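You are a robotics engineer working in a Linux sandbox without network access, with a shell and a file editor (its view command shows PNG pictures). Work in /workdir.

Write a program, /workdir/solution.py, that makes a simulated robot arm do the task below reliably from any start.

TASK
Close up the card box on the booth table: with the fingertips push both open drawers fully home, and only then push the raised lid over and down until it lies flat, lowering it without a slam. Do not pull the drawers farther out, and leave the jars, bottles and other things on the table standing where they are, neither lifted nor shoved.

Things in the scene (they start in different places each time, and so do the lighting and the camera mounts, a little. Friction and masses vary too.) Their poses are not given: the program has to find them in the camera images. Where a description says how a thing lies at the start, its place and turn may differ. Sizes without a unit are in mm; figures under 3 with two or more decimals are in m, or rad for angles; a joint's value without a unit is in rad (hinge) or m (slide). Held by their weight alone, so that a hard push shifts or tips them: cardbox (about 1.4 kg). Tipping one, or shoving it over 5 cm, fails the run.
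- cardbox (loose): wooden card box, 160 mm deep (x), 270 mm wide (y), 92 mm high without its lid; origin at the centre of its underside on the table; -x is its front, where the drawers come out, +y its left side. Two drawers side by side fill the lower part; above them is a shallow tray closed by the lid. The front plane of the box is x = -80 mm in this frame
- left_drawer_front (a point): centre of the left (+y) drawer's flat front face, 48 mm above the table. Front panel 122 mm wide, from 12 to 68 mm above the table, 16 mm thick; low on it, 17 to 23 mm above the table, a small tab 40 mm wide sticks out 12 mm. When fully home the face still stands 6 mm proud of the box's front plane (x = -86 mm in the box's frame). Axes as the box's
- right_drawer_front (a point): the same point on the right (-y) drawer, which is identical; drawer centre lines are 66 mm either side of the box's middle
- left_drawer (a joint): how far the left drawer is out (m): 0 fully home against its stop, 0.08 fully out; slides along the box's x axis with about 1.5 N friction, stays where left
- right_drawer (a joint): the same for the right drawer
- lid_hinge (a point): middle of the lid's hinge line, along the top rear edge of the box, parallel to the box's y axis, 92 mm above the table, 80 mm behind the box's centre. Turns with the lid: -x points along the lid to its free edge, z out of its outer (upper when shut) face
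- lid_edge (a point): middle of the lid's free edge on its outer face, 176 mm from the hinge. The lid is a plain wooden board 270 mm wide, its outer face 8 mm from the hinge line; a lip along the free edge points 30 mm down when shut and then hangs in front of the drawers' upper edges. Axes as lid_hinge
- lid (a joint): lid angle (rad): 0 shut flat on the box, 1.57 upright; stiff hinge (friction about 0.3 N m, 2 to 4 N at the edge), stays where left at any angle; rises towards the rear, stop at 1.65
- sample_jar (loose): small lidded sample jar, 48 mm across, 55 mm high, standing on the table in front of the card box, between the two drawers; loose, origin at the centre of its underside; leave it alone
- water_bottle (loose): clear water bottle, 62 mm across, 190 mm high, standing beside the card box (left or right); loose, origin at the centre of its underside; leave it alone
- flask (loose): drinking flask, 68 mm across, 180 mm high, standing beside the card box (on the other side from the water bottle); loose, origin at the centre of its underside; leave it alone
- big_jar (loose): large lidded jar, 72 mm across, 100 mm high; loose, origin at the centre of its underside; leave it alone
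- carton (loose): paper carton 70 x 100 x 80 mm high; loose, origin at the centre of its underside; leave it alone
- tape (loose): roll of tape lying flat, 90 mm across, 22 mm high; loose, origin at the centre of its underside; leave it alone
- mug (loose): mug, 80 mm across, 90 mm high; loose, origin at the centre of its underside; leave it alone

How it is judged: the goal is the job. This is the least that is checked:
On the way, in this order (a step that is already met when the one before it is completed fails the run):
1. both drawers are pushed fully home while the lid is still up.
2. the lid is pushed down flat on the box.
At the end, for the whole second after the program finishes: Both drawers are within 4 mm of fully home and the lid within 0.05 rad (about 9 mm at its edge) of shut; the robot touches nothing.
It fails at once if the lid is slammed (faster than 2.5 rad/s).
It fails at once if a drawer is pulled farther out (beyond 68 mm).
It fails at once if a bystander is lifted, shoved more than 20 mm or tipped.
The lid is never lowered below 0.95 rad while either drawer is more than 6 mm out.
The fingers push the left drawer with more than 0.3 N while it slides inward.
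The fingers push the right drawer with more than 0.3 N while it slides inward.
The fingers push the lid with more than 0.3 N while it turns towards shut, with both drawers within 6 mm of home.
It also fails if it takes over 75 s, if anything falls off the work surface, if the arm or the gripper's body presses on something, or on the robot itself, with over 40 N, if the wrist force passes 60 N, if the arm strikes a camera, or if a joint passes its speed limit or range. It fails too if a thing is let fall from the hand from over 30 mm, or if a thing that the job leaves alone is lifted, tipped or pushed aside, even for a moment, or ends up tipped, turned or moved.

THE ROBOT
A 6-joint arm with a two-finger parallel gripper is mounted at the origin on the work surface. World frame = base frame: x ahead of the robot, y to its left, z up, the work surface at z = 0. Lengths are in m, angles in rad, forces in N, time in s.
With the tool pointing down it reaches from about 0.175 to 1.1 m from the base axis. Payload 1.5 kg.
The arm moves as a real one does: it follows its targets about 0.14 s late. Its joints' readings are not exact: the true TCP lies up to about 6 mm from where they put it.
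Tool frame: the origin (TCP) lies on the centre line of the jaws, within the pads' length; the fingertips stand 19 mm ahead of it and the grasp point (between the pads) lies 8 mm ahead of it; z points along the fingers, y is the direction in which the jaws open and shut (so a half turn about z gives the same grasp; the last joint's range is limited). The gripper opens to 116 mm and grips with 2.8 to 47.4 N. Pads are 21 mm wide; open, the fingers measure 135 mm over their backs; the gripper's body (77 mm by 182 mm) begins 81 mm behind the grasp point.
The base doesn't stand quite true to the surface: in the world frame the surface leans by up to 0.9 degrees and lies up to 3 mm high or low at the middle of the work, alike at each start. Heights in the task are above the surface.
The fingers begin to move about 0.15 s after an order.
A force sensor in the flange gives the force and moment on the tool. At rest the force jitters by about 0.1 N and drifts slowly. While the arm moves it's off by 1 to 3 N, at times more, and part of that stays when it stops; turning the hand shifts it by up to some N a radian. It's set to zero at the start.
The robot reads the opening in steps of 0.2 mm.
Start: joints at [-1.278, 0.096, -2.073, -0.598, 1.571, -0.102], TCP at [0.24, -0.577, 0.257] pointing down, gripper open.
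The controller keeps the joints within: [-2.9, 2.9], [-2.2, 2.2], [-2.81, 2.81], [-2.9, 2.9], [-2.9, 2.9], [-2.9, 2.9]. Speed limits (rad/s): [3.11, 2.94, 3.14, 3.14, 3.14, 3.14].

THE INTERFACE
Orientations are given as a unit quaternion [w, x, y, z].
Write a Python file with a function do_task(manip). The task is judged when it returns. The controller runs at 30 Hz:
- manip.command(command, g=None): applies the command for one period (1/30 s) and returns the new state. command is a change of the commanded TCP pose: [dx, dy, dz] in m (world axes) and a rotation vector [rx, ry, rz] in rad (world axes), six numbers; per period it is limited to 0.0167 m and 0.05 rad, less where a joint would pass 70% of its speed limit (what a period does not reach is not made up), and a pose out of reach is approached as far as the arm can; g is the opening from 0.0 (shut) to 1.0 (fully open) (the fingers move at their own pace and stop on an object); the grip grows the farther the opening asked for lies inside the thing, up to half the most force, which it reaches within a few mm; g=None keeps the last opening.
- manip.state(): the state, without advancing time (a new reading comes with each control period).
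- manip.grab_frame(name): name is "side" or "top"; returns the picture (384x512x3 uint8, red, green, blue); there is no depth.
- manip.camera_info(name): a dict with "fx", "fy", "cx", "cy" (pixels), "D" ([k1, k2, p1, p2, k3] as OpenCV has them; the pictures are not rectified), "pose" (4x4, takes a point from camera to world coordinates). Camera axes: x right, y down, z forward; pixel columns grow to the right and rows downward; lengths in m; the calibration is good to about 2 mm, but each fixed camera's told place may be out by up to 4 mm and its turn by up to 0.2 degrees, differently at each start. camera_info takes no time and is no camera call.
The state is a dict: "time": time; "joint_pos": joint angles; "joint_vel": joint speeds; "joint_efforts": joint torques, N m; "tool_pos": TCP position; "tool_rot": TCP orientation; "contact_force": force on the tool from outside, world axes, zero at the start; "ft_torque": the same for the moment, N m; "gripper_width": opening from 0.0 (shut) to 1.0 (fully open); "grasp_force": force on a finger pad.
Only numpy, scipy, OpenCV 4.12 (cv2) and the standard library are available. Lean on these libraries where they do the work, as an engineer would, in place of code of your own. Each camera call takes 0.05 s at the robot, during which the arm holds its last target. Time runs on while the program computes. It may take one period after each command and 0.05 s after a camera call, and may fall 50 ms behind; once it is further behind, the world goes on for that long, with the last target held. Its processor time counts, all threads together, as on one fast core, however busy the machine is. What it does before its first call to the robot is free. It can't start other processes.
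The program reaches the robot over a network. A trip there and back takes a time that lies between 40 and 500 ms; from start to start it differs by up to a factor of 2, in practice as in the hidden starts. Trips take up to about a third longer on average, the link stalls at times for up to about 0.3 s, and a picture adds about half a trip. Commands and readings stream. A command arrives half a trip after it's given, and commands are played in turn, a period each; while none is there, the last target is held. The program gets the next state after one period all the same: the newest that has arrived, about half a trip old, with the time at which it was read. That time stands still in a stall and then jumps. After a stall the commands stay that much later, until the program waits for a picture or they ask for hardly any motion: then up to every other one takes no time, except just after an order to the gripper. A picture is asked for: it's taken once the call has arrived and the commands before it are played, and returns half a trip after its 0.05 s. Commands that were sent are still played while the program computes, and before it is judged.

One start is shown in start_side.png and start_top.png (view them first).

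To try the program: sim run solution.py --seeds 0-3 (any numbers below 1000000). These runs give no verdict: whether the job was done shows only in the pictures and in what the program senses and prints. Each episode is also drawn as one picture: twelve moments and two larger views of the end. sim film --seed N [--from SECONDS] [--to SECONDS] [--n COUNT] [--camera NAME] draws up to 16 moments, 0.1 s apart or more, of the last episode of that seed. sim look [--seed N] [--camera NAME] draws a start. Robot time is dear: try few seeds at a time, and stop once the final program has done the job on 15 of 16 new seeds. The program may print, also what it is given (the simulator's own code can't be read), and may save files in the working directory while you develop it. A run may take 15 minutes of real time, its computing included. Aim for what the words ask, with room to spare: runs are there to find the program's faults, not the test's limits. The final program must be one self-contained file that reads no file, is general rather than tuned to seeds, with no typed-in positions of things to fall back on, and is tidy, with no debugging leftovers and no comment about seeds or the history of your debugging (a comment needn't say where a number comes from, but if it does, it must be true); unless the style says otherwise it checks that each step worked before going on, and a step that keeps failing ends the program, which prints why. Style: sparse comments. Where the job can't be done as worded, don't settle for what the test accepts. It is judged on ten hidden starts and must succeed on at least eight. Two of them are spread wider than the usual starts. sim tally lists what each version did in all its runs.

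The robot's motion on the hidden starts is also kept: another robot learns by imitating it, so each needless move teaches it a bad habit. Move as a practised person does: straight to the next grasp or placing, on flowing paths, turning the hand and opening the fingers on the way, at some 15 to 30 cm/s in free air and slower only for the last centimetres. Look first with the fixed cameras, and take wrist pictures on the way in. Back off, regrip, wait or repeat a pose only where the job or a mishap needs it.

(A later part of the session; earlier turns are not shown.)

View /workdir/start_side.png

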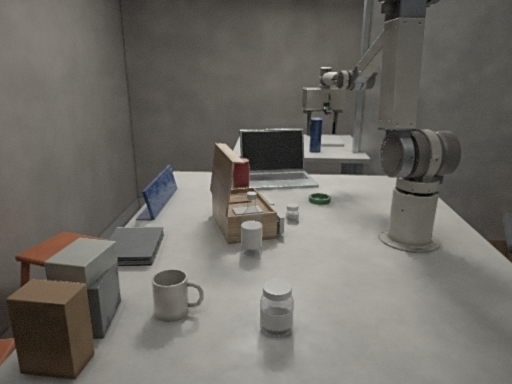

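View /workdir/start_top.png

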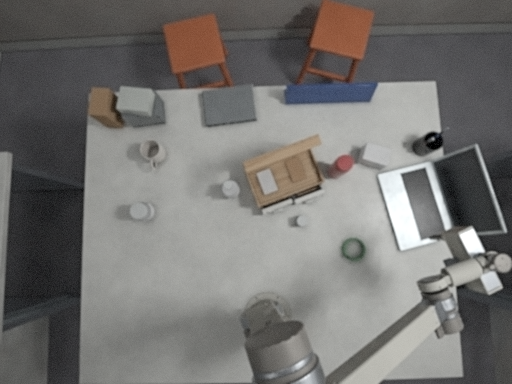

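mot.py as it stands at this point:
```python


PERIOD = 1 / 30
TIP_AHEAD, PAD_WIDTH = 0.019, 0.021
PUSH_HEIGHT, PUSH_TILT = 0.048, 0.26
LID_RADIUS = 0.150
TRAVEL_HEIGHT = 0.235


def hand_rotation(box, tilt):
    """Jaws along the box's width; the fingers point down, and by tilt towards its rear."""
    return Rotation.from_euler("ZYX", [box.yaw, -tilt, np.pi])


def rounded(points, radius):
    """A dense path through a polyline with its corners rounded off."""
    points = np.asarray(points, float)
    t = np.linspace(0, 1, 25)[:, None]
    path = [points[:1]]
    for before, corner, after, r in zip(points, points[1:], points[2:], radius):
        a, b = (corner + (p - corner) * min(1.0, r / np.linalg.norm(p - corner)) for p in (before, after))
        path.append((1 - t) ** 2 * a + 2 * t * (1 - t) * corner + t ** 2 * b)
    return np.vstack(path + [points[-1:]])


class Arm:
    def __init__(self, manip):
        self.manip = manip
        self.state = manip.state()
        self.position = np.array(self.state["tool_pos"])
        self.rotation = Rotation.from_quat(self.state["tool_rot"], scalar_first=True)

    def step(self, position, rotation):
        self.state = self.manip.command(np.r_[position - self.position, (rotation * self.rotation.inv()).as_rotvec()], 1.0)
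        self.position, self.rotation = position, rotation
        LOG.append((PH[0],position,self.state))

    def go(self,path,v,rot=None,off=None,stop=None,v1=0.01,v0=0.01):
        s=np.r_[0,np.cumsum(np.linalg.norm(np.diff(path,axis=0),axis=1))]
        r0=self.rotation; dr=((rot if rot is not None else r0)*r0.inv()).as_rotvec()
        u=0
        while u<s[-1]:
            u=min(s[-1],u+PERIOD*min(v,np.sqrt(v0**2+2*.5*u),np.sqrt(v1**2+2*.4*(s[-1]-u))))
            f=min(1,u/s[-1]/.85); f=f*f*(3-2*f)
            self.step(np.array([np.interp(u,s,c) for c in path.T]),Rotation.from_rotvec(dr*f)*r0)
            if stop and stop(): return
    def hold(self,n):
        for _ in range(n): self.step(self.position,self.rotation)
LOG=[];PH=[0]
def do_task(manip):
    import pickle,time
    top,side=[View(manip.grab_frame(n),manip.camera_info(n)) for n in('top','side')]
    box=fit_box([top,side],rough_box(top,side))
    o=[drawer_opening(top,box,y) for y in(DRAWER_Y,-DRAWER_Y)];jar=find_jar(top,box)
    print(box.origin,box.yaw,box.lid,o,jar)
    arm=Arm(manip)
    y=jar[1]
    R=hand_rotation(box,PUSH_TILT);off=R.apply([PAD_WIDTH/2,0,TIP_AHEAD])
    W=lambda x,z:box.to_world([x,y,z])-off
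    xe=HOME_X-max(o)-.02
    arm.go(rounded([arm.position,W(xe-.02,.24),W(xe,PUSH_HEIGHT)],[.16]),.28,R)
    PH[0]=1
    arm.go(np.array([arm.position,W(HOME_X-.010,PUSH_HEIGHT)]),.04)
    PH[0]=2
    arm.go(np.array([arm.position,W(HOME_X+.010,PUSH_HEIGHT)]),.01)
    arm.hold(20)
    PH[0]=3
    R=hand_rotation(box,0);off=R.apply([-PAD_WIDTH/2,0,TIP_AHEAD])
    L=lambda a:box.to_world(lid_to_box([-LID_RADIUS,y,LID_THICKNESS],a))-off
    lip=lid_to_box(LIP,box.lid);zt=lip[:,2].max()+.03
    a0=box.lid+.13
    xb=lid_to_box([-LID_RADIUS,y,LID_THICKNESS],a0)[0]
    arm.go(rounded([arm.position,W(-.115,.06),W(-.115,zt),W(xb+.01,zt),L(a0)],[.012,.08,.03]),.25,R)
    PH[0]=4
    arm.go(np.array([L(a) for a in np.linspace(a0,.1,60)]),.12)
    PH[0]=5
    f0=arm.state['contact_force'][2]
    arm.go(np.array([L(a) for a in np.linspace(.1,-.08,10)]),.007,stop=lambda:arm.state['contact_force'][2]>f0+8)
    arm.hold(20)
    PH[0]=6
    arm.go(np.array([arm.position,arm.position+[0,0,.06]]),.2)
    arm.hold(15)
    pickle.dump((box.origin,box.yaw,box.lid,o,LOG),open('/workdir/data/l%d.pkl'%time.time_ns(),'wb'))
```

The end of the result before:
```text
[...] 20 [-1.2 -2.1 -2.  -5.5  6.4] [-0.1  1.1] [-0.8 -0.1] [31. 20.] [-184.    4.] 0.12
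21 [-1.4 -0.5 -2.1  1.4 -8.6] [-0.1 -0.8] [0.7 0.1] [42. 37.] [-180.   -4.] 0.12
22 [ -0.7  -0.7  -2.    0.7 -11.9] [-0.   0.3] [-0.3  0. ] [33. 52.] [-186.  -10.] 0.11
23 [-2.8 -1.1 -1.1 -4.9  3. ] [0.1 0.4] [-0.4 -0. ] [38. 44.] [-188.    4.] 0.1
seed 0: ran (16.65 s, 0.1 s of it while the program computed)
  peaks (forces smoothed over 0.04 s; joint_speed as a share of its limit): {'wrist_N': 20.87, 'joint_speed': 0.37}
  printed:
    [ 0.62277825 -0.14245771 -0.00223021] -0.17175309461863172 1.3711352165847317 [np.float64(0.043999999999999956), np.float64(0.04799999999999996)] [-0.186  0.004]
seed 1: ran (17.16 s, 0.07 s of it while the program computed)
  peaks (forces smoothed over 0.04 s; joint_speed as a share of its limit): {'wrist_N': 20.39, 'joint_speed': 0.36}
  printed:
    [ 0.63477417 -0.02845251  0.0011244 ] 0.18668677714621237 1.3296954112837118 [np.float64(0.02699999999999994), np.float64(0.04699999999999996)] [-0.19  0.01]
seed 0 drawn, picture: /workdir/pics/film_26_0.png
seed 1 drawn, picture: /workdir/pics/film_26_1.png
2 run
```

```bash
cd /workdir; cat > pl.py <<'E'
import pickle,glob,sys,numpy as np
from scipy.spatial.transform import Rotation as Ro
np.set_printoptions(suppress=True,precision=2,linewidth=200,floatmode='fixed')
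for f in sorted(glob.glob('data/l*.pkl'))[-2:]:
    o,yaw,lid,op,L=pickle.load(open(f,'rb'));A=Ro.from_rotvec([0,0,yaw]).as_matrix();print(op)
    for i,(ph,p,s) in enumerate(L):
        if i%(3 if ph in(1,2,5) else 6)==0: print(ph,'%.2f'%s['time'],((p-o)@A*1e3)[::2],((s['tool_pos']-o)@A*1e3)[::2],s['contact_force']@A,(s['ft_torque']@A))
E
python pl.py
```

View /workdir/pics/film_26_0.png

```text
[np.float64(0.02699999999999994), np.float64(0.04699999999999996)]
0 0.55 [-489.23  255.55] [-489.42  255.56] [-0.03  0.01  0.35] [-0.01  0.00  0.01]
0 0.75 [-483.30  255.56] [-489.40  255.55] [ 0.06  0.31 -0.16] [-0.00 -0.01  0.00]
0 0.95 [-467.61  255.56] [-487.87  256.18] [-0.31 -0.45  0.01] [-0.04  0.03 -0.00]
0 1.15 [-441.71  255.57] [-475.27  255.88] [-0.97 -0.58 -0.92] [-0.02  0.00 -0.02]
0 1.35 [-411.72  255.58] [-452.17  256.49] [-0.17 -0.44  0.39] [-0.01  0.02 -0.00]
0 1.55 [-381.74  255.59] [-423.04  256.65] [0.51 0.78 0.29] [ 0.01  0.02 -0.00]
0 1.74 [-351.75  255.60] [-394.36  256.69] [-0.16  1.01 -0.46] [0.02 0.03 0.02]
0 1.95 [-321.76  255.61] [-363.29  256.63] [ 2.36  1.69 -0.24] [0.03 0.05 0.01]
0 2.15 [-291.77  255.63] [-333.47  256.56] [1.80 3.19 0.07] [0.04 0.08 0.04]
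0 2.35 [-261.73  254.75] [-303.68  256.52] [1.66 2.91 1.14] [0.05 0.09 0.05]
0 2.55 [-231.63  243.41] [-273.79  256.41] [1.42 3.64 0.19] [0.03 0.12 0.07]
0 2.75 [-204.22  214.06] [-243.28  252.83] [1.28 3.50 2.58] [0.04 0.14 0.08]
0 2.95 [-184.53  167.67] [-213.69  232.98] [0.05 4.23 1.69] [0.05 0.13 0.09]
0 3.15 [-174.19  118.33] [-190.19  192.93] [1.66 4.86 1.99] [0.05 0.14 0.10]
0 3.35 [-170.10   83.50] [-176.59  142.01] [0.40 4.05 0.65] [0.04 0.13 0.08]
0 3.55 [-168.21   65.42] [-174.96   97.53] [1.31 5.10 0.19] [0.01 0.17 0.09]
1 3.65 [-167.70   63.66] [-175.16   82.09] [ 1.09  4.71 -0.22] [0.01 0.18 0.08]
1 3.75 [-164.55   63.66] [-174.00   71.98] [2.25 4.65 0.53] [0.02 0.16 0.09]
1 3.85 [-160.55   63.66] [-172.87   66.32] [1.28 5.03 0.35] [0.01 0.17 0.07]
1 3.95 [-156.55   63.66] [-169.67   65.16] [0.46 4.56 0.18] [0.01 0.17 0.08]
1 4.05 [-152.55   63.66] [-164.34   66.03] [0.96 5.17 0.84] [0.01 0.16 0.09]
1 4.15 [-148.55   63.66] [-158.83   66.91] [1.23 4.43 1.07] [0.01 0.16 0.09]
1 4.25 [-144.55   63.66] [-154.41   66.77] [0.89 4.20 0.71] [0.03 0.17 0.09]
1 4.35 [-140.55   63.66] [-150.96   65.67] [0.72 4.86 1.20] [0.02 0.16 0.10]
1 4.45 [-136.55   63.66] [-147.24   65.11] [0.64 4.44 1.00] [0.02 0.16 0.08]
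1 4.55 [-132.55   63.66] [-143.51   64.83] [-0.22  4.86  2.85] [-0.05  0.38  0.01]
1 4.65 [-128.55   63.66] [-139.54   64.71] [-0.48  4.17  3.02] [-0.06  0.38 -0.00]
1 4.75 [-124.55   63.66] [-135.49   64.64] [-0.30  5.07  2.88] [-0.05  0.37 -0.00]
1 4.85 [-120.55   63.66] [-131.48   64.59] [-0.13  4.72  2.82] [-0.08  0.39 -0.02]
1 4.95 [-116.55   63.66] [-127.51   64.52] [-0.90  4.21  2.50] [-0.08  0.37 -0.03]
1 5.05 [-112.55   63.66] [-123.71   64.42] [-2.56  4.41  4.06] [-0.06  0.62  0.07]
2 5.15 [-110.70   63.66] [-119.70   64.43] [-2.14  4.46  4.59] [-0.03  0.63  0.09]
2 5.25 [-109.70   63.66] [-115.61   64.46] [-2.37  4.98  3.55] [-0.00  0.63  0.10]
2 5.35 [-108.70   63.66] [-112.09   64.52] [-2.00  4.49  3.56] [0.04 0.60 0.10]
2 5.45 [-107.70   63.66] [-110.36   64.51] [-2.12  4.46  3.86] [0.00 0.59 0.09]
2 5.55 [-106.70   63.66] [-109.47   64.48] [-2.03  4.51  4.25] [0.01 0.58 0.08]
2 5.65 [-105.70   63.66] [-108.55   64.47] [-2.28  4.74  3.90] [0.04 0.60 0.09]
2 5.75 [-104.70   63.66] [-107.51   64.47] [-2.04  5.22  4.14] [0.06 0.58 0.11]
2 5.85 [-103.70   63.66] [-106.43   64.49] [-2.20  4.91  4.25] [0.07 0.58 0.10]
2 5.95 [-102.70   63.66] [-105.43   64.47] [-2.50  5.18  3.99] [0.08 0.58 0.12]
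2 6.05 [-101.70   63.66] [-104.41   64.47] [-2.16  5.01  4.30] [0.08 0.59 0.11]
2 6.14 [-100.70   63.66] [-103.50   64.46] [-2.31  5.15  4.25] [0.11 0.59 0.10]
2 6.25 [-99.70  63.66] [-102.41   64.45] [-2.32  5.39  4.43] [0.10 0.59 0.12]
2 6.34 [-98.70  63.66] [-101.50   64.45] [-2.63  5.44  4.03] [0.11 0.59 0.12]
2 6.45 [-97.70  63.66] [-100.42   64.45] [-2.24  5.11  4.06] [0.11 0.59 0.12]
2 6.55 [-96.70  63.66] [-99.41  64.45] [-1.95  5.41  4.27] [0.13 0.59 0.13]
2 6.65 [-95.70  63.66] [-98.40  64.47] [-2.03  5.30  4.15] [0.14 0.58 0.13]
2 6.75 [-94.70  63.66] [-97.47  64.40] [-3.48  5.34  5.48] [0.22 0.82 0.22]
2 6.85 [-93.70  63.66] [-96.54  64.41] [-3.24  5.51  5.31] [0.23 0.78 0.20]
2 6.95 [-92.70  63.66] [-95.55  64.40] [-3.33  5.54  5.24] [0.18 0.78 0.14]
2 7.05 [-91.70  63.66] [-94.51  64.41] [-2.93  4.81  4.78] [0.13 0.79 0.11]
2 7.15 [-91.03  63.66] [-93.49  64.41] [-3.25  5.00  5.10] [0.10 0.80 0.07]
2 7.25 [-91.03  63.66] [-92.48  64.42] [-3.55  4.64  4.73] [0.04 0.79 0.04]
2 7.35 [-91.03  63.66] [-91.51  64.43] [-3.50  4.30  4.49] [0.01 0.79 0.03]
2 7.45 [-91.03  63.66] [-91.05  64.44] [-3.02  4.34  4.40] [-0.00  0.79  0.00]
2 7.54 [-91.03  63.66] [-91.00  64.44] [-3.39  4.22  4.40] [-0.03  0.79  0.00]
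2 7.65 [-91.03  63.66] [-91.00  64.45] [-3.27  4.30  4.41] [-0.04  0.80  0.00]
2 7.75 [-91.03  63.66] [-91.01  64.44] [-3.40  4.07  4.60] [-0.03  0.80 -0.01]
3 7.95 [-94.85  68.01] [-91.01  64.44] [-3.36  4.28  4.38] [-0.03  0.78  0.00]
3 8.15 [-104.40   88.45] [-91.41  64.37] [0.94 4.53 0.37] [0.02 0.17 0.08]
3 8.35 [-104.50  130.46] [-98.49  78.62] [0.60 4.75 0.14] [0.02 0.18 0.09]
3 8.55 [-104.50  180.46] [-103.48  111.28] [1.52 5.11 0.59] [0.00 0.11 0.09]
3 8.75 [-104.50  230.46] [-107.89  156.70] [1.75 4.41 0.41] [0.02 0.14 0.09]
3 8.95 [-95.17 279.07] [-107.09  207.40] [ 1.11  4.80 -0.20] [0.03 0.10 0.09]
3 9.15 [-57.29 309.48] [-103.07  256.92] [1.37 4.67 1.02] [0.02 0.11 0.07]
3 9.35 [ -7.70 313.82] [-76.18 300.81] [0.60 4.00 1.07] [0.04 0.07 0.09]
3 9.55 [ 42.30 313.82] [-29.74 316.08] [2.35 5.21 0.87] [ 0.04 -0.00  0.08]
3 9.74 [ 84.85 303.51] [ 17.36 315.49] [2.35 4.23 0.79] [ 0.03 -0.02  0.08]
3 9.95 [ 84.24 273.75] [ 67.77 313.31] [2.91 4.52 0.84] [ 0.03 -0.11  0.08]
3 10.15 [ 81.82 260.96] [ 85.20 288.84] [2.89 4.40 1.29] [ 0.03 -0.09  0.07]
4 10.35 [ 73.51 260.24] [ 81.73 267.07] [2.15 4.19 0.06] [ 0.05 -0.03  0.08]
4 10.54 [ 51.29 256.00] [ 78.70 260.39] [ 2.55  4.23 -0.35] [ 0.04 -0.08  0.09]
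4 10.74 [ 28.72 247.92] [ 61.96 256.61] [ 5.30  4.92 -1.45] [ 0.09 -0.61  0.11]
4 10.95 [  7.72 236.34] [ 37.38 252.11] [4.99 6.15 0.37] [ 0.29 -0.53  0.19]
4 11.15 [-11.16 221.57] [ 15.68 241.96] [ 4.72  5.16 -0.47] [ 0.21 -0.50  0.20]
4 11.35 [-27.46 203.99] [ -4.05 228.22] [4.83 5.42 0.05] [ 0.08 -0.46  0.19]
4 11.55 [-40.75 184.04] [-21.33 211.62] [3.93 4.37 1.11] [ 0.03 -0.40  0.13]
4 11.75 [-50.70 162.23] [-35.40 195.45] [3.78 4.73 1.05] [ 0.11 -0.32 -0.00]
4 11.95 [-56.74 140.71] [-46.57 173.41] [3.82 4.12 1.44] [ 0.05 -0.32 -0.00]
5 12.15 [-58.02 133.47] [-54.89 149.30] [3.28 4.63 0.38] [ 0.07 -0.24  0.03]
5 12.25 [-58.12 132.78] [-57.40 139.89] [3.01 4.88 0.71] [ 0.05 -0.20  0.04]
5 12.35 [-58.22 132.09] [-58.42 134.91] [3.15 4.23 0.47] [ 0.08 -0.18  0.04]
5 12.45 [-58.32 131.39] [-58.39 133.76] [1.53 4.84 1.35] [0.17 0.11 0.14]
5 12.55 [-58.41 130.70] [-58.08 133.69] [1.47 4.90 1.52] [0.14 0.13 0.12]
5 12.65 [-58.50 130.01] [-58.02 133.22] [1.45 5.05 1.69] [0.12 0.13 0.13]
5 12.75 [-58.59 129.31] [-58.11 132.44] [1.29 4.81 1.41] [0.14 0.08 0.12]
5 12.85 [-58.67 128.62] [-58.20 131.62] [2.06 4.90 1.37] [0.10 0.04 0.11]
5 12.95 [-58.76 127.92] [-58.27 130.85] [1.94 4.66 1.65] [0.04 0.02 0.11]
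5 13.05 [-58.83 127.23] [-58.34 130.13] [1.96 4.17 1.35] [-0.01 -0.03  0.08]
5 13.15 [-58.90 126.53] [-58.49 129.40] [2.31 5.26 1.22] [ 0.22 -0.10  0.05]
5 13.25 [-58.97 125.83] [-58.67 128.65] [2.86 5.29 1.21] [ 0.20 -0.12  0.05]
5 13.35 [-59.05 125.14] [-58.75 127.95] [3.11 5.16 1.17] [ 0.17 -0.16  0.03]
5 13.44 [-59.11 124.44] [-58.78 127.32] [2.66 4.70 1.05] [ 0.14 -0.19  0.05]
5 13.55 [-59.16 123.74] [-58.86 126.57] [3.15 4.67 1.15] [ 0.08 -0.20  0.04]
5 13.65 [-59.22 123.04] [-58.92 125.88] [3.29 4.39 1.03] [ 0.03 -0.19  0.03]
5 13.75 [-59.28 122.35] [-59.00 125.17] [3.06 4.28 1.24] [ 0.01 -0.19  0.04]
5 13.85 [-59.33 121.65] [-58.90 124.65] [-1.66  5.11  8.79] [0.68 0.84 0.35]
5 13.95 [-59.33 121.65] [-58.61 124.60] [-3.56  7.10 13.29] [1.40 1.19 0.44]
5 14.05 [-59.33 121.65] [-58.16 124.54] [-4.27  7.35 17.28] [1.72 1.40 0.48]
5 14.15 [-59.33 121.65] [-57.84 124.53] [-4.81  7.46 19.15] [1.88 1.52 0.51]
5 14.25 [-59.33 121.65] [-57.79 124.53] [-4.94  7.74 19.20] [1.89 1.51 0.53]
5 14.35 [-59.33 121.65] [-57.78 124.53] [-4.84  7.55 18.99] [1.90 1.50 0.51]
5 14.45 [-59.33 121.65] [-57.77 124.55] [-5.25  7.66 19.06] [1.89 1.50 0.50]
6 14.55 [-59.33 121.98] [-57.77 124.54] [-4.94  7.68 18.89] [1.90 1.51 0.51]
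6 14.75 [-59.33 133.06] [-57.78 124.53] [-4.85  7.45 18.90] [1.90 1.51 0.50]
6 14.95 [-59.33 160.57] [-59.40 125.23] [ 2.11  4.04 -0.37] [ 0.01 -0.05  0.08]
6 15.15 [-59.33 179.48] [-64.41 143.23] [ 1.64  4.09 -0.88] [ 0.04 -0.02  0.08]
6 15.35 [-59.33 181.65] [-62.48 170.02] [2.52 4.16 0.26] [ 0.05 -0.04  0.07]
6 15.55 [-59.33 181.65] [-59.88 181.03] [ 2.07  4.51 -0.11] [ 0.03 -0.03  0.09]
[np.float64(0.043999999999999956), np.float64(0.04799999999999996)]
0 0.47 [-302.66  258.93] [-302.74  258.92] [ 0.05 -0.09 -0.27] [-0.00 -0.00  0.00]
0 0.68 [-300.19  258.86] [-302.74  258.92] [-0.03  0.10  0.16] [0.00 0.00 0.01]
0 0.88 [-293.66  258.67] [-301.50  259.42] [-0.26 -0.70 -0.13] [-0.05  0.01 -0.01]
0 1.07 [-282.87  258.36] [-295.28  259.19] [-0.68 -0.03  0.06] [-0.04  0.02 -0.01]
0 1.27 [-270.38  258.00] [-284.60  259.42] [-0.89 -0.45  0.03] [-0.01  0.01  0.00]
0 1.48 [-257.90  257.64] [-272.76  259.20] [-1.05 -0.16 -0.05] [0.01 0.06 0.00]
0 1.68 [-245.41  257.28] [-260.45  258.81] [-1.89 -0.95 -0.33] [-0.01  0.12  0.01]
0 1.88 [-232.92  256.92] [-248.12  258.39] [-2.19 -0.73 -0.43] [0.01 0.16 0.01]
0 2.08 [-220.37  255.89] [-235.80  257.96] [-3.15 -1.17 -0.97] [-0.00  0.22  0.00]
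0 2.27 [-207.12  244.94] [-223.30  257.31] [-3.36 -0.79 -0.31] [-0.02  0.28  0.02]
0 2.48 [-193.74  215.91] [-209.72  251.49] [-5.01 -1.81 -0.94] [-0.05  0.31  0.01]
0 2.67 [-182.50  169.22] [-195.28  229.52] [-4.39 -1.75 -1.08] [-0.04  0.33  0.03]
0 2.88 [-175.04  119.38] [-183.33  186.47] [-4.30 -2.69 -1.07] [-0.05  0.34  0.03]
0 3.08 [-171.16   84.13] [-176.20  134.75] [-4.51 -1.59 -0.71] [-0.07  0.35  0.02]
0 3.27 [-169.24   65.64] [-177.61   92.09] [-4.83 -2.39 -1.21] [-0.07  0.37  0.02]
1 3.38 [-168.70   63.66] [-176.41   78.84] [-5.13 -3.14 -1.69] [-0.08  0.35  0.02]
1 3.48 [-165.55   63.66] [-175.19   70.00] [-4.82 -2.34 -1.44] [-0.07  0.34  0.03]
1 3.58 [-161.55   63.66] [-173.74   65.63] [-5.20 -2.59 -1.63] [-0.06  0.38  0.03]
1 3.67 [-157.55   63.66] [-169.46   65.31] [-5.53 -2.55 -1.60] [-0.08  0.37  0.02]
1 3.77 [-153.55   63.66] [-163.29   66.63] [-4.83 -2.88 -1.18] [-0.09  0.36  0.02]
1 3.88 [-149.55   63.66] [-157.79   67.38] [-4.68 -2.54 -1.10] [-0.09  0.35  0.03]
1 3.98 [-145.55   63.66] [-154.27   66.16] [-5.05 -2.67 -1.35] [-0.07  0.36  0.02]
1 4.08 [-141.55   63.66] [-150.67   65.38] [-4.96 -2.54 -1.04] [-0.06  0.36  0.02]
1 4.17 [-137.55   63.66] [-146.98   64.95] [-6.55 -2.51  0.63] [-0.15  0.56 -0.07]
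1 4.28 [-133.55   63.66] [-143.23   64.72] [-7.74 -2.84  2.39] [-0.14  0.77  0.02]
1 4.38 [-129.55   63.66] [-139.15   64.65] [-8.67 -2.49  2.21] [-0.10  0.81  0.01]
1 4.47 [-125.55   63.66] [-135.02   64.62] [-8.14 -2.06  2.19] [-0.08  0.79  0.01]
1 4.58 [-121.55   63.66] [-130.67   64.55] [-8.02 -2.58  2.20] [-0.08  0.79  0.04]
1 4.67 [-117.55   63.66] [-127.02   64.50] [-8.39 -2.79  1.99] [-0.08  0.80  0.02]
1 4.78 [-113.55   63.66] [-123.02   64.48] [-8.46 -3.06  2.36] [-0.09  0.79  0.01]
1 4.88 [-111.03   63.66] [-119.03   64.45] [-8.27 -2.90  2.25] [-0.06  0.80  0.02]
2 4.97 [-110.03   63.66] [-115.02   64.46] [-8.23 -2.77  1.89] [-0.06  0.80  0.04]
2 5.08 [-109.03   63.66] [-111.69   64.51] [-7.64 -2.71  1.41] [-0.04  0.76  0.03]
2 5.17 [-108.03   63.66] [-110.17   64.49] [-8.24 -2.92  2.12] [-0.05  0.76  0.03]
2 5.28 [-107.03   63.66] [-109.30   64.41] [-7.95 -2.68  2.12] [-0.06  0.77  0.03]
2 5.38 [-106.03   63.66] [-108.43   64.41] [-8.23 -2.21  2.18] [-0.05  0.77  0.03]
2 5.47 [-105.03   63.66] [-107.38   64.42] [-8.23 -2.46  2.17] [-0.04  0.77  0.04]
2 5.58 [-104.03   63.66] [-106.31   64.43] [-8.11 -2.31  1.84] [-0.04  0.78  0.03]
2 5.67 [-103.03   63.66] [-105.29   64.43] [-7.75 -2.28  2.24] [-0.02  0.78  0.04]
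2 5.78 [-102.03   63.66] [-104.27   64.44] [-7.98 -2.43  2.40] [-0.02  0.77  0.05]
2 5.88 [-101.03   63.66] [-103.26   64.44] [-7.95 -2.42  2.22] [0.00 0.77 0.06]
2 5.97 [-100.03   63.66] [-102.26   64.44] [-7.98 -2.30  2.31] [-0.01  0.76  0.04]
2 6.08 [-99.03  63.66] [-101.24   64.46] [-8.14 -2.06  2.22] [0.01 0.76 0.06]
2 6.17 [-98.03  63.66] [-100.24   64.45] [-8.12 -2.09  2.25] [0.01 0.76 0.05]
2 6.28 [-97.03  63.66] [-99.24  64.45] [-8.14 -2.13  2.14] [0.00 0.78 0.05]
2 6.38 [-96.03  63.66] [-98.26  64.44] [-7.75 -1.86  1.79] [0.02 0.77 0.06]
2 6.47 [-95.03  63.66] [-97.40  64.39] [-10.17  -1.85   4.34] [0.04 1.04 0.09]
2 6.58 [-94.03  63.66] [-96.51  64.40] [-10.32  -2.33   4.02] [0.03 1.06 0.06]
2 6.67 [-93.03  63.66] [-95.50  64.40] [-10.18  -2.19   4.27] [0.02 1.06 0.07]
2 6.78 [-92.03  63.66] [-94.50  64.40] [-10.18  -2.48   3.97] [0.01 1.07 0.04]
2 6.88 [-91.03  63.66] [-93.50  64.39] [-10.23  -2.44   4.02] [-0.01  1.07  0.03]
2 6.98 [-91.03  63.66] [-92.42  64.40] [-10.32  -2.30   4.15] [-0.02  1.07  0.03]
2 7.08 [-91.03  63.66] [-91.53  64.41] [-10.03  -2.42   3.78] [-0.05  1.04  0.00]
2 7.17 [-91.03  63.66] [-91.05  64.43] [-10.30  -2.18   3.58] [-0.03  1.06  0.01]
2 7.28 [-91.03  63.66] [-90.99  64.41] [-10.10  -2.27   3.69] [-0.04  1.07  0.02]
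2 7.38 [-91.03  63.66] [-90.99  64.42] [-9.74 -2.25  3.85] [-0.05  1.06  0.02]
2 7.47 [-91.03  63.66] [-91.00  64.41] [-10.06  -2.31   3.76] [-0.05  1.07  0.02]
3 7.67 [-93.49  66.46] [-90.99  64.41] [-10.15  -2.36   4.01] [-0.04  1.06  0.02]
3 7.88 [-103.63   83.37] [-91.48  64.16] [-5.04 -2.11 -2.09] [-0.07  0.38  0.02]
3 8.07 [-104.50  122.12] [-98.74  78.37] [-4.91 -1.71 -2.18] [-0.08  0.37  0.02]
3 8.28 [-104.50  172.12] [-103.58  111.22] [-4.23 -2.42 -1.82] [-0.08  0.32  0.02]
3 8.47 [-104.50  222.12] [-107.97  156.49] [-5.65 -3.00 -0.92] [-0.08  0.33  0.02]
3 8.68 [-98.97 271.53] [-106.99  207.20] [-4.53 -3.20 -1.84] [-0.09  0.28  0.02]
3 8.88 [-66.28 307.41] [-103.26  256.76] [-5.91 -2.77 -1.95] [-0.08  0.30  0.04]
3 9.07 [-17.30 315.09] [-77.02 301.04] [-5.83 -3.17  0.74] [-0.07  0.28  0.05]
3 9.28 [ 32.70 315.09] [-30.73 317.19] [-5.14 -2.50  0.58] [-0.07  0.21  0.04]
3 9.45 [ 81.47 312.99] [ 12.16 316.65] [-5.13 -2.46  0.46] [-0.08  0.19  0.04]
3 9.68 [ 91.94 282.23] [ 61.83 316.68] [-4.81 -3.28  0.87] [-0.09  0.17  0.05]
3 9.88 [ 88.46 263.44] [ 87.69 300.56] [-5.02 -2.46  0.34] [-0.07  0.12  0.05]
4 10.07 [ 84.32 261.08] [ 90.68 275.78] [-5.18 -1.92 -0.16] [-0.07  0.17  0.04]
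4 10.28 [ 65.18 259.05] [ 86.89 262.95] [-4.98 -3.05  0.55] [-0.09  0.16  0.04]
4 10.47 [ 41.94 253.14] [ 76.44 257.73] [-3.50 -2.63 -0.68] [-0.09 -0.09 -0.00]
4 10.68 [ 19.95 243.61] [ 53.86 256.67] [-2.11 -2.47 -0.30] [-0.05 -0.40 -0.06]
4 10.88 [ -0.25 230.69] [ 31.20 249.88] [-2.91 -1.58 -0.15] [ 0.22 -0.29 -0.00]
4 11.07 [-18.14 214.73] [ 10.03 238.35] [-3.08 -1.79 -0.75] [ 0.09 -0.27  0.04]
4 11.28 [-33.26 196.13] [ -9.04 223.76] [-3.76 -2.53  0.48] [-0.04 -0.24 -0.02]
4 11.47 [-45.22 175.35] [-25.59 206.54] [-3.12 -2.63 -1.04] [-0.05 -0.19 -0.07]
4 11.68 [-53.73 152.94] [-38.92 189.46] [-3.22 -3.04  1.75] [-0.02 -0.17 -0.06]
4 11.88 [-57.68 135.58] [-49.14 166.38] [-4.07 -3.29  0.55] [-0.02 -0.11 -0.05]
5 11.97 [-57.99 133.70] [-53.27 154.21] [-3.52 -3.20  0.49] [-0.01 -0.07 -0.04]
5 12.07 [-58.09 133.01] [-56.35 143.51] [-3.96 -2.16  0.45] [-0.02 -0.03 -0.02]
5 12.18 [-58.19 132.32] [-58.07 136.41] [-4.22 -2.74  0.02] [-0.03  0.00 -0.00]
5 12.28 [-58.29 131.63] [-58.31 134.06] [-5.60 -2.16  0.68] [0.04 0.26 0.05]
5 12.38 [-58.38 130.93] [-58.10 133.78] [-6.15 -2.11  0.73] [0.02 0.35 0.08]
5 12.47 [-58.47 130.24] [-57.87 133.57] [-6.30 -2.19  1.40] [0.01 0.36 0.09]
5 12.57 [-58.56 129.54] [-57.95 132.86] [-5.71 -2.23  1.20] [-0.00  0.32  0.08]
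5 12.68 [-58.64 128.85] [-58.03 132.04] [-5.48 -2.54  0.83] [-0.02  0.26  0.07]
5 12.78 [-58.73 128.15] [-58.10 131.26] [-5.43 -2.80  0.79] [-0.11  0.22  0.05]
5 12.88 [-58.80 127.46] [-58.15 130.54] [-5.12 -2.82  1.01] [-0.13  0.16  0.05]
5 12.97 [-58.88 126.76] [-58.21 129.85] [-4.52 -3.17  0.97] [-0.18  0.10  0.03]
5 13.07 [-58.95 126.07] [-58.28 129.15] [-4.21 -3.29  0.77] [-0.18  0.07  0.02]
5 13.18 [-59.02 125.37] [-58.41 128.40] [-4.33 -2.98  0.95] [-0.11  0.03  0.00]
5 13.28 [-59.09 124.67] [-58.48 127.70] [-4.28 -3.03  0.61] [-0.10 -0.02 -0.01]
5 13.38 [-59.15 123.97] [-58.42 127.21] [-10.43  -3.89  10.55] [0.31 1.35 0.40]
5 13.47 [-59.15 123.97] [-58.20 127.08] [-12.02  -2.49  13.32] [0.84 1.60 0.45]
5 13.57 [-59.15 123.97] [-57.75 127.00] [-12.77  -2.11  16.59] [1.15 1.84 0.52]
5 13.68 [-59.15 123.97] [-57.38 126.95] [-13.46  -1.77  19.18] [1.35 1.97 0.54]
5 13.78 [-59.15 123.97] [-57.28 126.95] [-13.56  -1.77  19.24] [1.37 2.00 0.54]
5 13.88 [-59.15 123.97] [-57.28 126.94] [-13.50  -1.70  19.19] [1.37 1.99 0.55]
5 13.97 [-59.15 123.97] [-57.28 126.94] [-13.62  -1.74  19.19] [1.38 1.98 0.55]
6 14.08 [-59.15 124.31] [-57.27 126.95] [-13.46  -1.72  19.11] [1.38 1.99 0.56]
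6 14.28 [-59.15 135.38] [-57.28 126.94] [-13.39  -1.70  19.13] [1.38 1.98 0.54]
6 14.47 [-59.15 162.89] [-60.09 128.60] [-4.90 -2.52 -0.81] [-0.05  0.16  0.04]
6 14.68 [-59.15 181.80] [-64.24 150.49] [-5.27 -2.35 -0.56] [-0.06  0.17  0.03]
6 14.88 [-59.15 183.97] [-61.59 175.68] [-4.99 -3.07 -0.42] [-0.09  0.16  0.04]
6 15.07 [-59.15 183.97] [-59.57 183.46] [-5.25 -2.56 -0.01] [-0.09  0.18  0.04]
```

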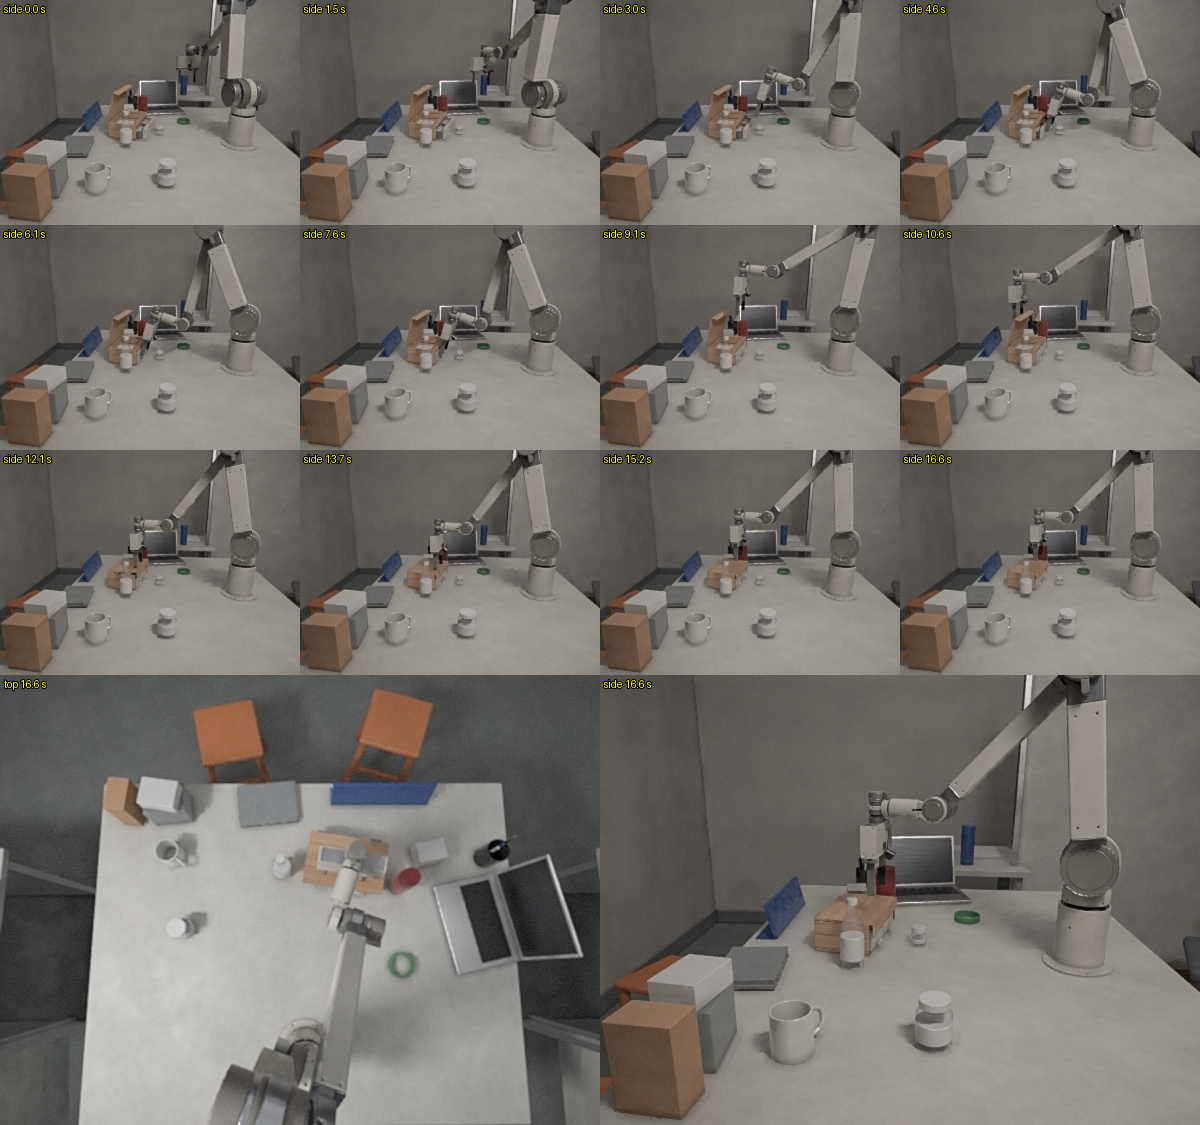

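```bash
cd /workdir; python - <<'E'
s=open('mot.py').read()
s=s.replace('''    arm.hold(15)
''','''    arm.hold(15)
    PH[0]=7
    for x in (-.06,.055):
        P=lambda z:box.to_world([x,y,z+TIP_AHEAD])
        arm.go(np.array([arm.position,P(.12),P(.112)]),.1);arm.hold(10)
        f0=arm.state['contact_force'][2]
        arm.go(np.array([P(.112),P(.09)]),.006,stop=lambda:arm.state['contact_force'][2]>f0+4)
        print('probe',x,box.to_box(arm.state['tool_pos'])[2]-TIP_AHEAD,arm.state['tool_pos'][2]-TIP_AHEAD)
        arm.go(np.array([arm.position,P(.125)]),.1)
    arm.go(np.array([arm.position,P(.26),[.3,-.42,.3]]),.35)
    arm.hold(10)
    vs=[View(manip.grab_frame(n),manip.camera_info(n)) for n in('top','side')]
    b2=fit_box(vs,np.r_[box.origin,box.yaw,0])
    print('after',box.to_box(b2.origin),b2.yaw-box.yaw,b2.lid)
    cv2.imwrite('/workdir/data/a%d.png'%time.time_ns(),np.hstack([np.hstack([np.clip(v.rgb[100:280,160:340,::-1]*170,0,255) for v in p]) for p in((top,vs[0]),(side,vs[1]))]))
''')
open('mot.py','w').write(s)
E
cat vis.py mot.py > exp.py; sim run exp.py --seeds 2-5
cat > pl.py <<'E'
import pickle,glob,sys,numpy as np
from scipy.spatial.transform import Rotation as Ro
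np.set_printoptions(suppress=True,precision=2,linewidth=200,floatmode='fixed')
for f in sorted(glob.glob('data/l*.pkl'))[-4:]:
    o,yaw,lid,op,L=pickle.load(open(f,'rb'));A=Ro.from_rotvec([0,0,yaw]).as_matrix();print(o,yaw,np.array(op)*1e3)
    L=[l for l in L if l[0] in(1,2)]
    F=np.array([np.r_[s['contact_force']@A,s['ft_torque']@A] for _,_,s in L]);F-=F[3:12].mean(0)
    X=np.array([((s['tool_pos']-o)@A*1e3)[0]+101 for _,_,s in L])
    for i in range(9,len(L)-20,5): print('%.1f'%X[i],F[i-1:i+2].mean(0))
E
python pl.py; python -c "
import cv2,glob
cv2.imwrite('z.png',cv2.resize(cv2.vconcat([cv2.imread(f) for f in sorted(glob.glob('data/a*.png'))[-4:]]),None,fx=2.7,fy=2.7,interpolation=2))"
```

View /workdir/z.png

```text
seed 2: ran (26.87 s, 0.2 s of it while the program computed)
  peaks (forces smoothed over 0.04 s; joint_speed as a share of its limit): {'wrist_N': 20.79, 'joint_speed': 0.5}
  printed:
    [ WARN:0@18.593] global loadsave.cpp:1063 imwrite_ Unsupported depth image for selected encoder is fallbacked to CV_8U.
    [ 5.70445095e-01  1.30147439e-01 -3.20387737e-04] 0.14422721930050128 1.3913614074053398 [np.float64(0.02799999999999994), np.float64(0.05099999999999996)] [-0.198 -0.004]
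    probe -0.06 0.10831916271655191 0.10799877497981146
    probe 0.055 0.10912571484440219 0.10880532710766173
    after [0.01401733 0.00136888 0.00170597] -0.0052610494747354075 -0.08923463527021507
seed 3: ran (28.22 s, 0.15 s of it while the program computed)
  peaks (forces smoothed over 0.04 s; joint_speed as a share of its limit): {'wrist_N': 17.55, 'joint_speed': 0.42}
  printed:
    [ WARN:0@19.272] global loadsave.cpp:1063 imwrite_ Unsupported depth image for selected encoder is fallbacked to CV_8U.
    [0.59927038 0.11166005 0.00280964] 0.3026542873300131 1.3853722267327535 [np.float64(0.04699999999999996), np.float64(0.03399999999999995)] [-0.184 -0.006]
    probe -0.06 0.10488574998844888 0.10769539381879951
    probe 0.055 0.1059199920921452 0.10872963592249583
    after [0.00335127 0.00113675 0.00093932] -0.00781606671506252 -0.02089945787057301
seed 4: ran (26.38 s, 0.13 s of it while the program computed)
  peaks (forces smoothed over 0.04 s; joint_speed as a share of its limit): {'wrist_N': 17.93, 'joint_speed': 0.38}
  printed:
    [ WARN:0@17.846] global loadsave.cpp:1063 imwrite_ Unsupported depth image for selected encoder is fallbacked to CV_8U.
    [ 0.58812016 -0.04524084 -0.00147008] -0.5662144424137351 1.4184238960140012 [np.float64(0.03699999999999995), np.float64(0.02799999999999994)] [-0.192  0.004]
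    probe -0.06 0.10856997855548696 0.10709989569239235
    probe 0.055 0.10854490226496542 0.10707481940187082
    after [ 4.84174570e-03 -1.05940202e-03  9.77816444e-06] -0.014395008686477917 -0.08375286761153844
seed 5: ran (26.59 s, 0.11 s of it while the program computed)
  peaks (forces smoothed over 0.04 s; joint_speed as a share of its limit): {'wrist_N': 21.93, 'joint_speed': 0.54}
  printed:
    [ WARN:0@15.900] global loadsave.cpp:1063 imwrite_ Unsupported depth image for selected encoder is fallbacked to CV_8U.
    [ 0.5338973  -0.04954739 -0.0012384 ] -0.00894259496753509 1.313101982750635 [np.float64(0.017999999999999933), np.float64(0.029999999999999943)] [-0.194 -0.008]
    probe -0.06 0.10730367275966592 0.10606527665997582
    probe 0.055 0.10797872043108932 0.10674032433139923
    after [ 0.01338942 -0.00023286  0.00311558] -0.012170702135196344 -0.040183321249515805
seed 2 drawn, picture: /workdir/pics/film_30_2.png
seed 3 drawn, picture: /workdir/pics/film_30_3.png
seed 4 drawn, picture: /workdir/pics/film_30_4.png
seed 5 drawn, picture: /workdir/pics/film_30_5.png
4 run
[ 0.53 -0.05 -0.00] -0.00894259496753509 [18.00 30.00]
-50.1 [-0.34  0.06  0.06  0.00  0.01 -0.00]
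-43.0 [-0.01  0.08  0.34 -0.01 -0.00 -0.00]
-34.1 [-0.02  0.12  0.34 -0.01 -0.01  0.00]
-28.2 [-1.56  0.23  2.18 -0.07  0.30 -0.12]
-21.9 [-1.40 -0.09  1.81 -0.11  0.23 -0.10]
-15.4 [-3.35 -0.32  3.11 -0.08  0.47 -0.01]
-8.6 [-3.61  0.35  2.71 -0.00  0.47  0.02]
-4.7 [-2.93  0.72  3.02  0.08  0.43  0.03]
-3.1 [-3.18  0.38  3.18  0.08  0.43  0.02]
-1.4 [-3.02  0.67  2.85  0.12  0.43  0.04]
0.3 [-2.78  0.52  2.79  0.14  0.43  0.05]
2.0 [-2.95  0.68  2.94  0.16  0.44  0.05]
3.7 [-3.38  0.46  3.23  0.15  0.48  0.09]
5.3 [-2.99  0.18  2.87  0.09  0.46  0.06]
7.1 [-3.34 -0.08  2.81  0.05  0.48  0.04]
8.8 [-3.21  0.09  2.88  0.05  0.47  0.02]
10.4 [-3.26 -0.13  3.14  0.02  0.48  0.02]
[ 0.59 -0.05 -0.00] -0.5662144424137351 [37.00 28.00]
-61.2 [-0.14  0.16  0.36 -0.00 -0.01 -0.00]
-57.5 [-0.35  0.56  0.14  0.01  0.02 -0.01]
-51.4 [-0.13  0.46  0.24  0.00  0.01 -0.00]
-43.3 [-0.08  0.57  0.90  0.00  0.00 -0.00]
-37.3 [-0.74  0.30  0.33 -0.01  0.08  0.01]
-31.2 [-2.01  0.58  1.99  0.09  0.24  0.10]
-24.7 [-3.83  0.44  3.51  0.06  0.50  0.01]
-18.0 [-3.36  0.70  3.29  0.09  0.48  0.02]
-11.5 [-3.14  1.10  3.51  0.13  0.45  0.04]
-8.5 [-3.29  1.32  3.29  0.20  0.44  0.05]
-7.0 [-3.26  1.39  3.25  0.22  0.45  0.06]
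-5.4 [-3.30  1.59  3.00  0.23  0.45  0.07]
-3.6 [-3.36  1.30  3.39  0.25  0.44  0.08]
-1.9 [-3.26  1.52  3.23  0.28  0.45  0.08]
-0.2 [-3.23  1.59  3.40  0.32  0.45  0.09]
1.5 [-3.20  2.07  3.04  0.34  0.46  0.10]
3.1 [-2.99  2.02  3.24  0.35  0.46  0.11]
4.8 [-3.13  2.08  3.07  0.38  0.46  0.11]
[ 0.57  0.13 -0.00] 0.14422721930050128 [28.00 51.00]
-72.8 [ 0.51 -0.01 -0.12  0.01  0.00  0.00]
-61.6 [ 0.05  0.53  0.46  0.01 -0.03 -0.01]
-55.3 [-0.82  0.11  1.70 -0.05  0.13 -0.06]
-49.2 [-1.16  0.23  1.93 -0.12  0.21 -0.10]
-42.5 [-1.73 -0.07  1.61 -0.12  0.20 -0.10]
-35.8 [-1.58 -0.40  1.63 -0.13  0.21 -0.11]
-29.5 [-3.19 -0.60  3.16 -0.14  0.44 -0.03]
-22.6 [-3.49 -0.36  3.50 -0.11  0.45 -0.04]
-15.8 [-3.24 -0.43  3.50 -0.11  0.43 -0.04]
-10.3 [-2.75 -0.72  3.28 -0.11  0.41 -0.03]
-8.4 [-3.22 -0.58  3.61 -0.12  0.40 -0.04]
-6.9 [-2.97 -0.48  3.51 -0.13  0.40 -0.04]
-5.1 [-2.62 -1.01  3.39 -0.15  0.41 -0.04]
-3.5 [-4.34 -0.53  4.55 -0.11  0.60 -0.07]
-2.0 [-5.30 -0.54  5.25 -0.11  0.67 -0.05]
-0.3 [-4.48 -0.23  5.19 -0.05  0.68 -0.01]
1.4 [-4.75 -0.21  5.54 -0.03  0.67 -0.00]
3.0 [-4.96 -0.12  5.50  0.01  0.68  0.02]
4.7 [-5.10  0.01  5.59  0.00  0.68  0.01]
6.4 [-5.05 -0.03  5.64  0.00  0.67  0.01]
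[0.60 0.11 0.00] 0.3026542873300131 [47.00 34.00]
-68.3 [ 0.18  0.02  0.06  0.00  0.01 -0.00]
-58.6 [-0.36  0.12  0.33 -0.01 -0.02 -0.00]
-51.9 [-0.15  0.22  0.11 -0.00 -0.02 -0.00]
-45.7 [-1.18  0.29  0.61  0.03  0.21  0.09]
-39.4 [-1.66  0.22  1.18  0.08  0.23  0.09]
-32.6 [-2.25  0.02  1.74  0.12  0.36  0.07]
-26.2 [-3.24 -0.34  2.61 -0.02  0.47 -0.01]
-19.3 [-3.25 -0.09  2.96 -0.03  0.45 -0.02]
-12.6 [-2.72 -0.20  2.48 -0.03  0.43 -0.00]
-9.2 [-2.83 -0.28  3.07 -0.04  0.42 -0.01]
-7.8 [-3.21 -0.08  2.82 -0.06  0.45 -0.02]
-6.1 [-3.24  0.01  2.95 -0.02  0.45 -0.00]
-4.3 [-3.12  0.26  3.10 -0.02  0.43 -0.00]
-2.6 [-3.02  0.13  2.95  0.01  0.43  0.01]
-1.0 [-3.07  0.36  3.23  0.02  0.43  0.01]
0.7 [-2.95  0.62  3.12  0.04  0.44  0.02]
2.3 [-3.21  0.54  3.02  0.07  0.44  0.02]
4.0 [-3.20  0.38  2.94  0.09  0.44  0.03]
5.7 [-3.21  0.55  2.81  0.12  0.45  0.05]
7.3 [-3.46  0.83  2.74  0.15  0.45  0.05]
```

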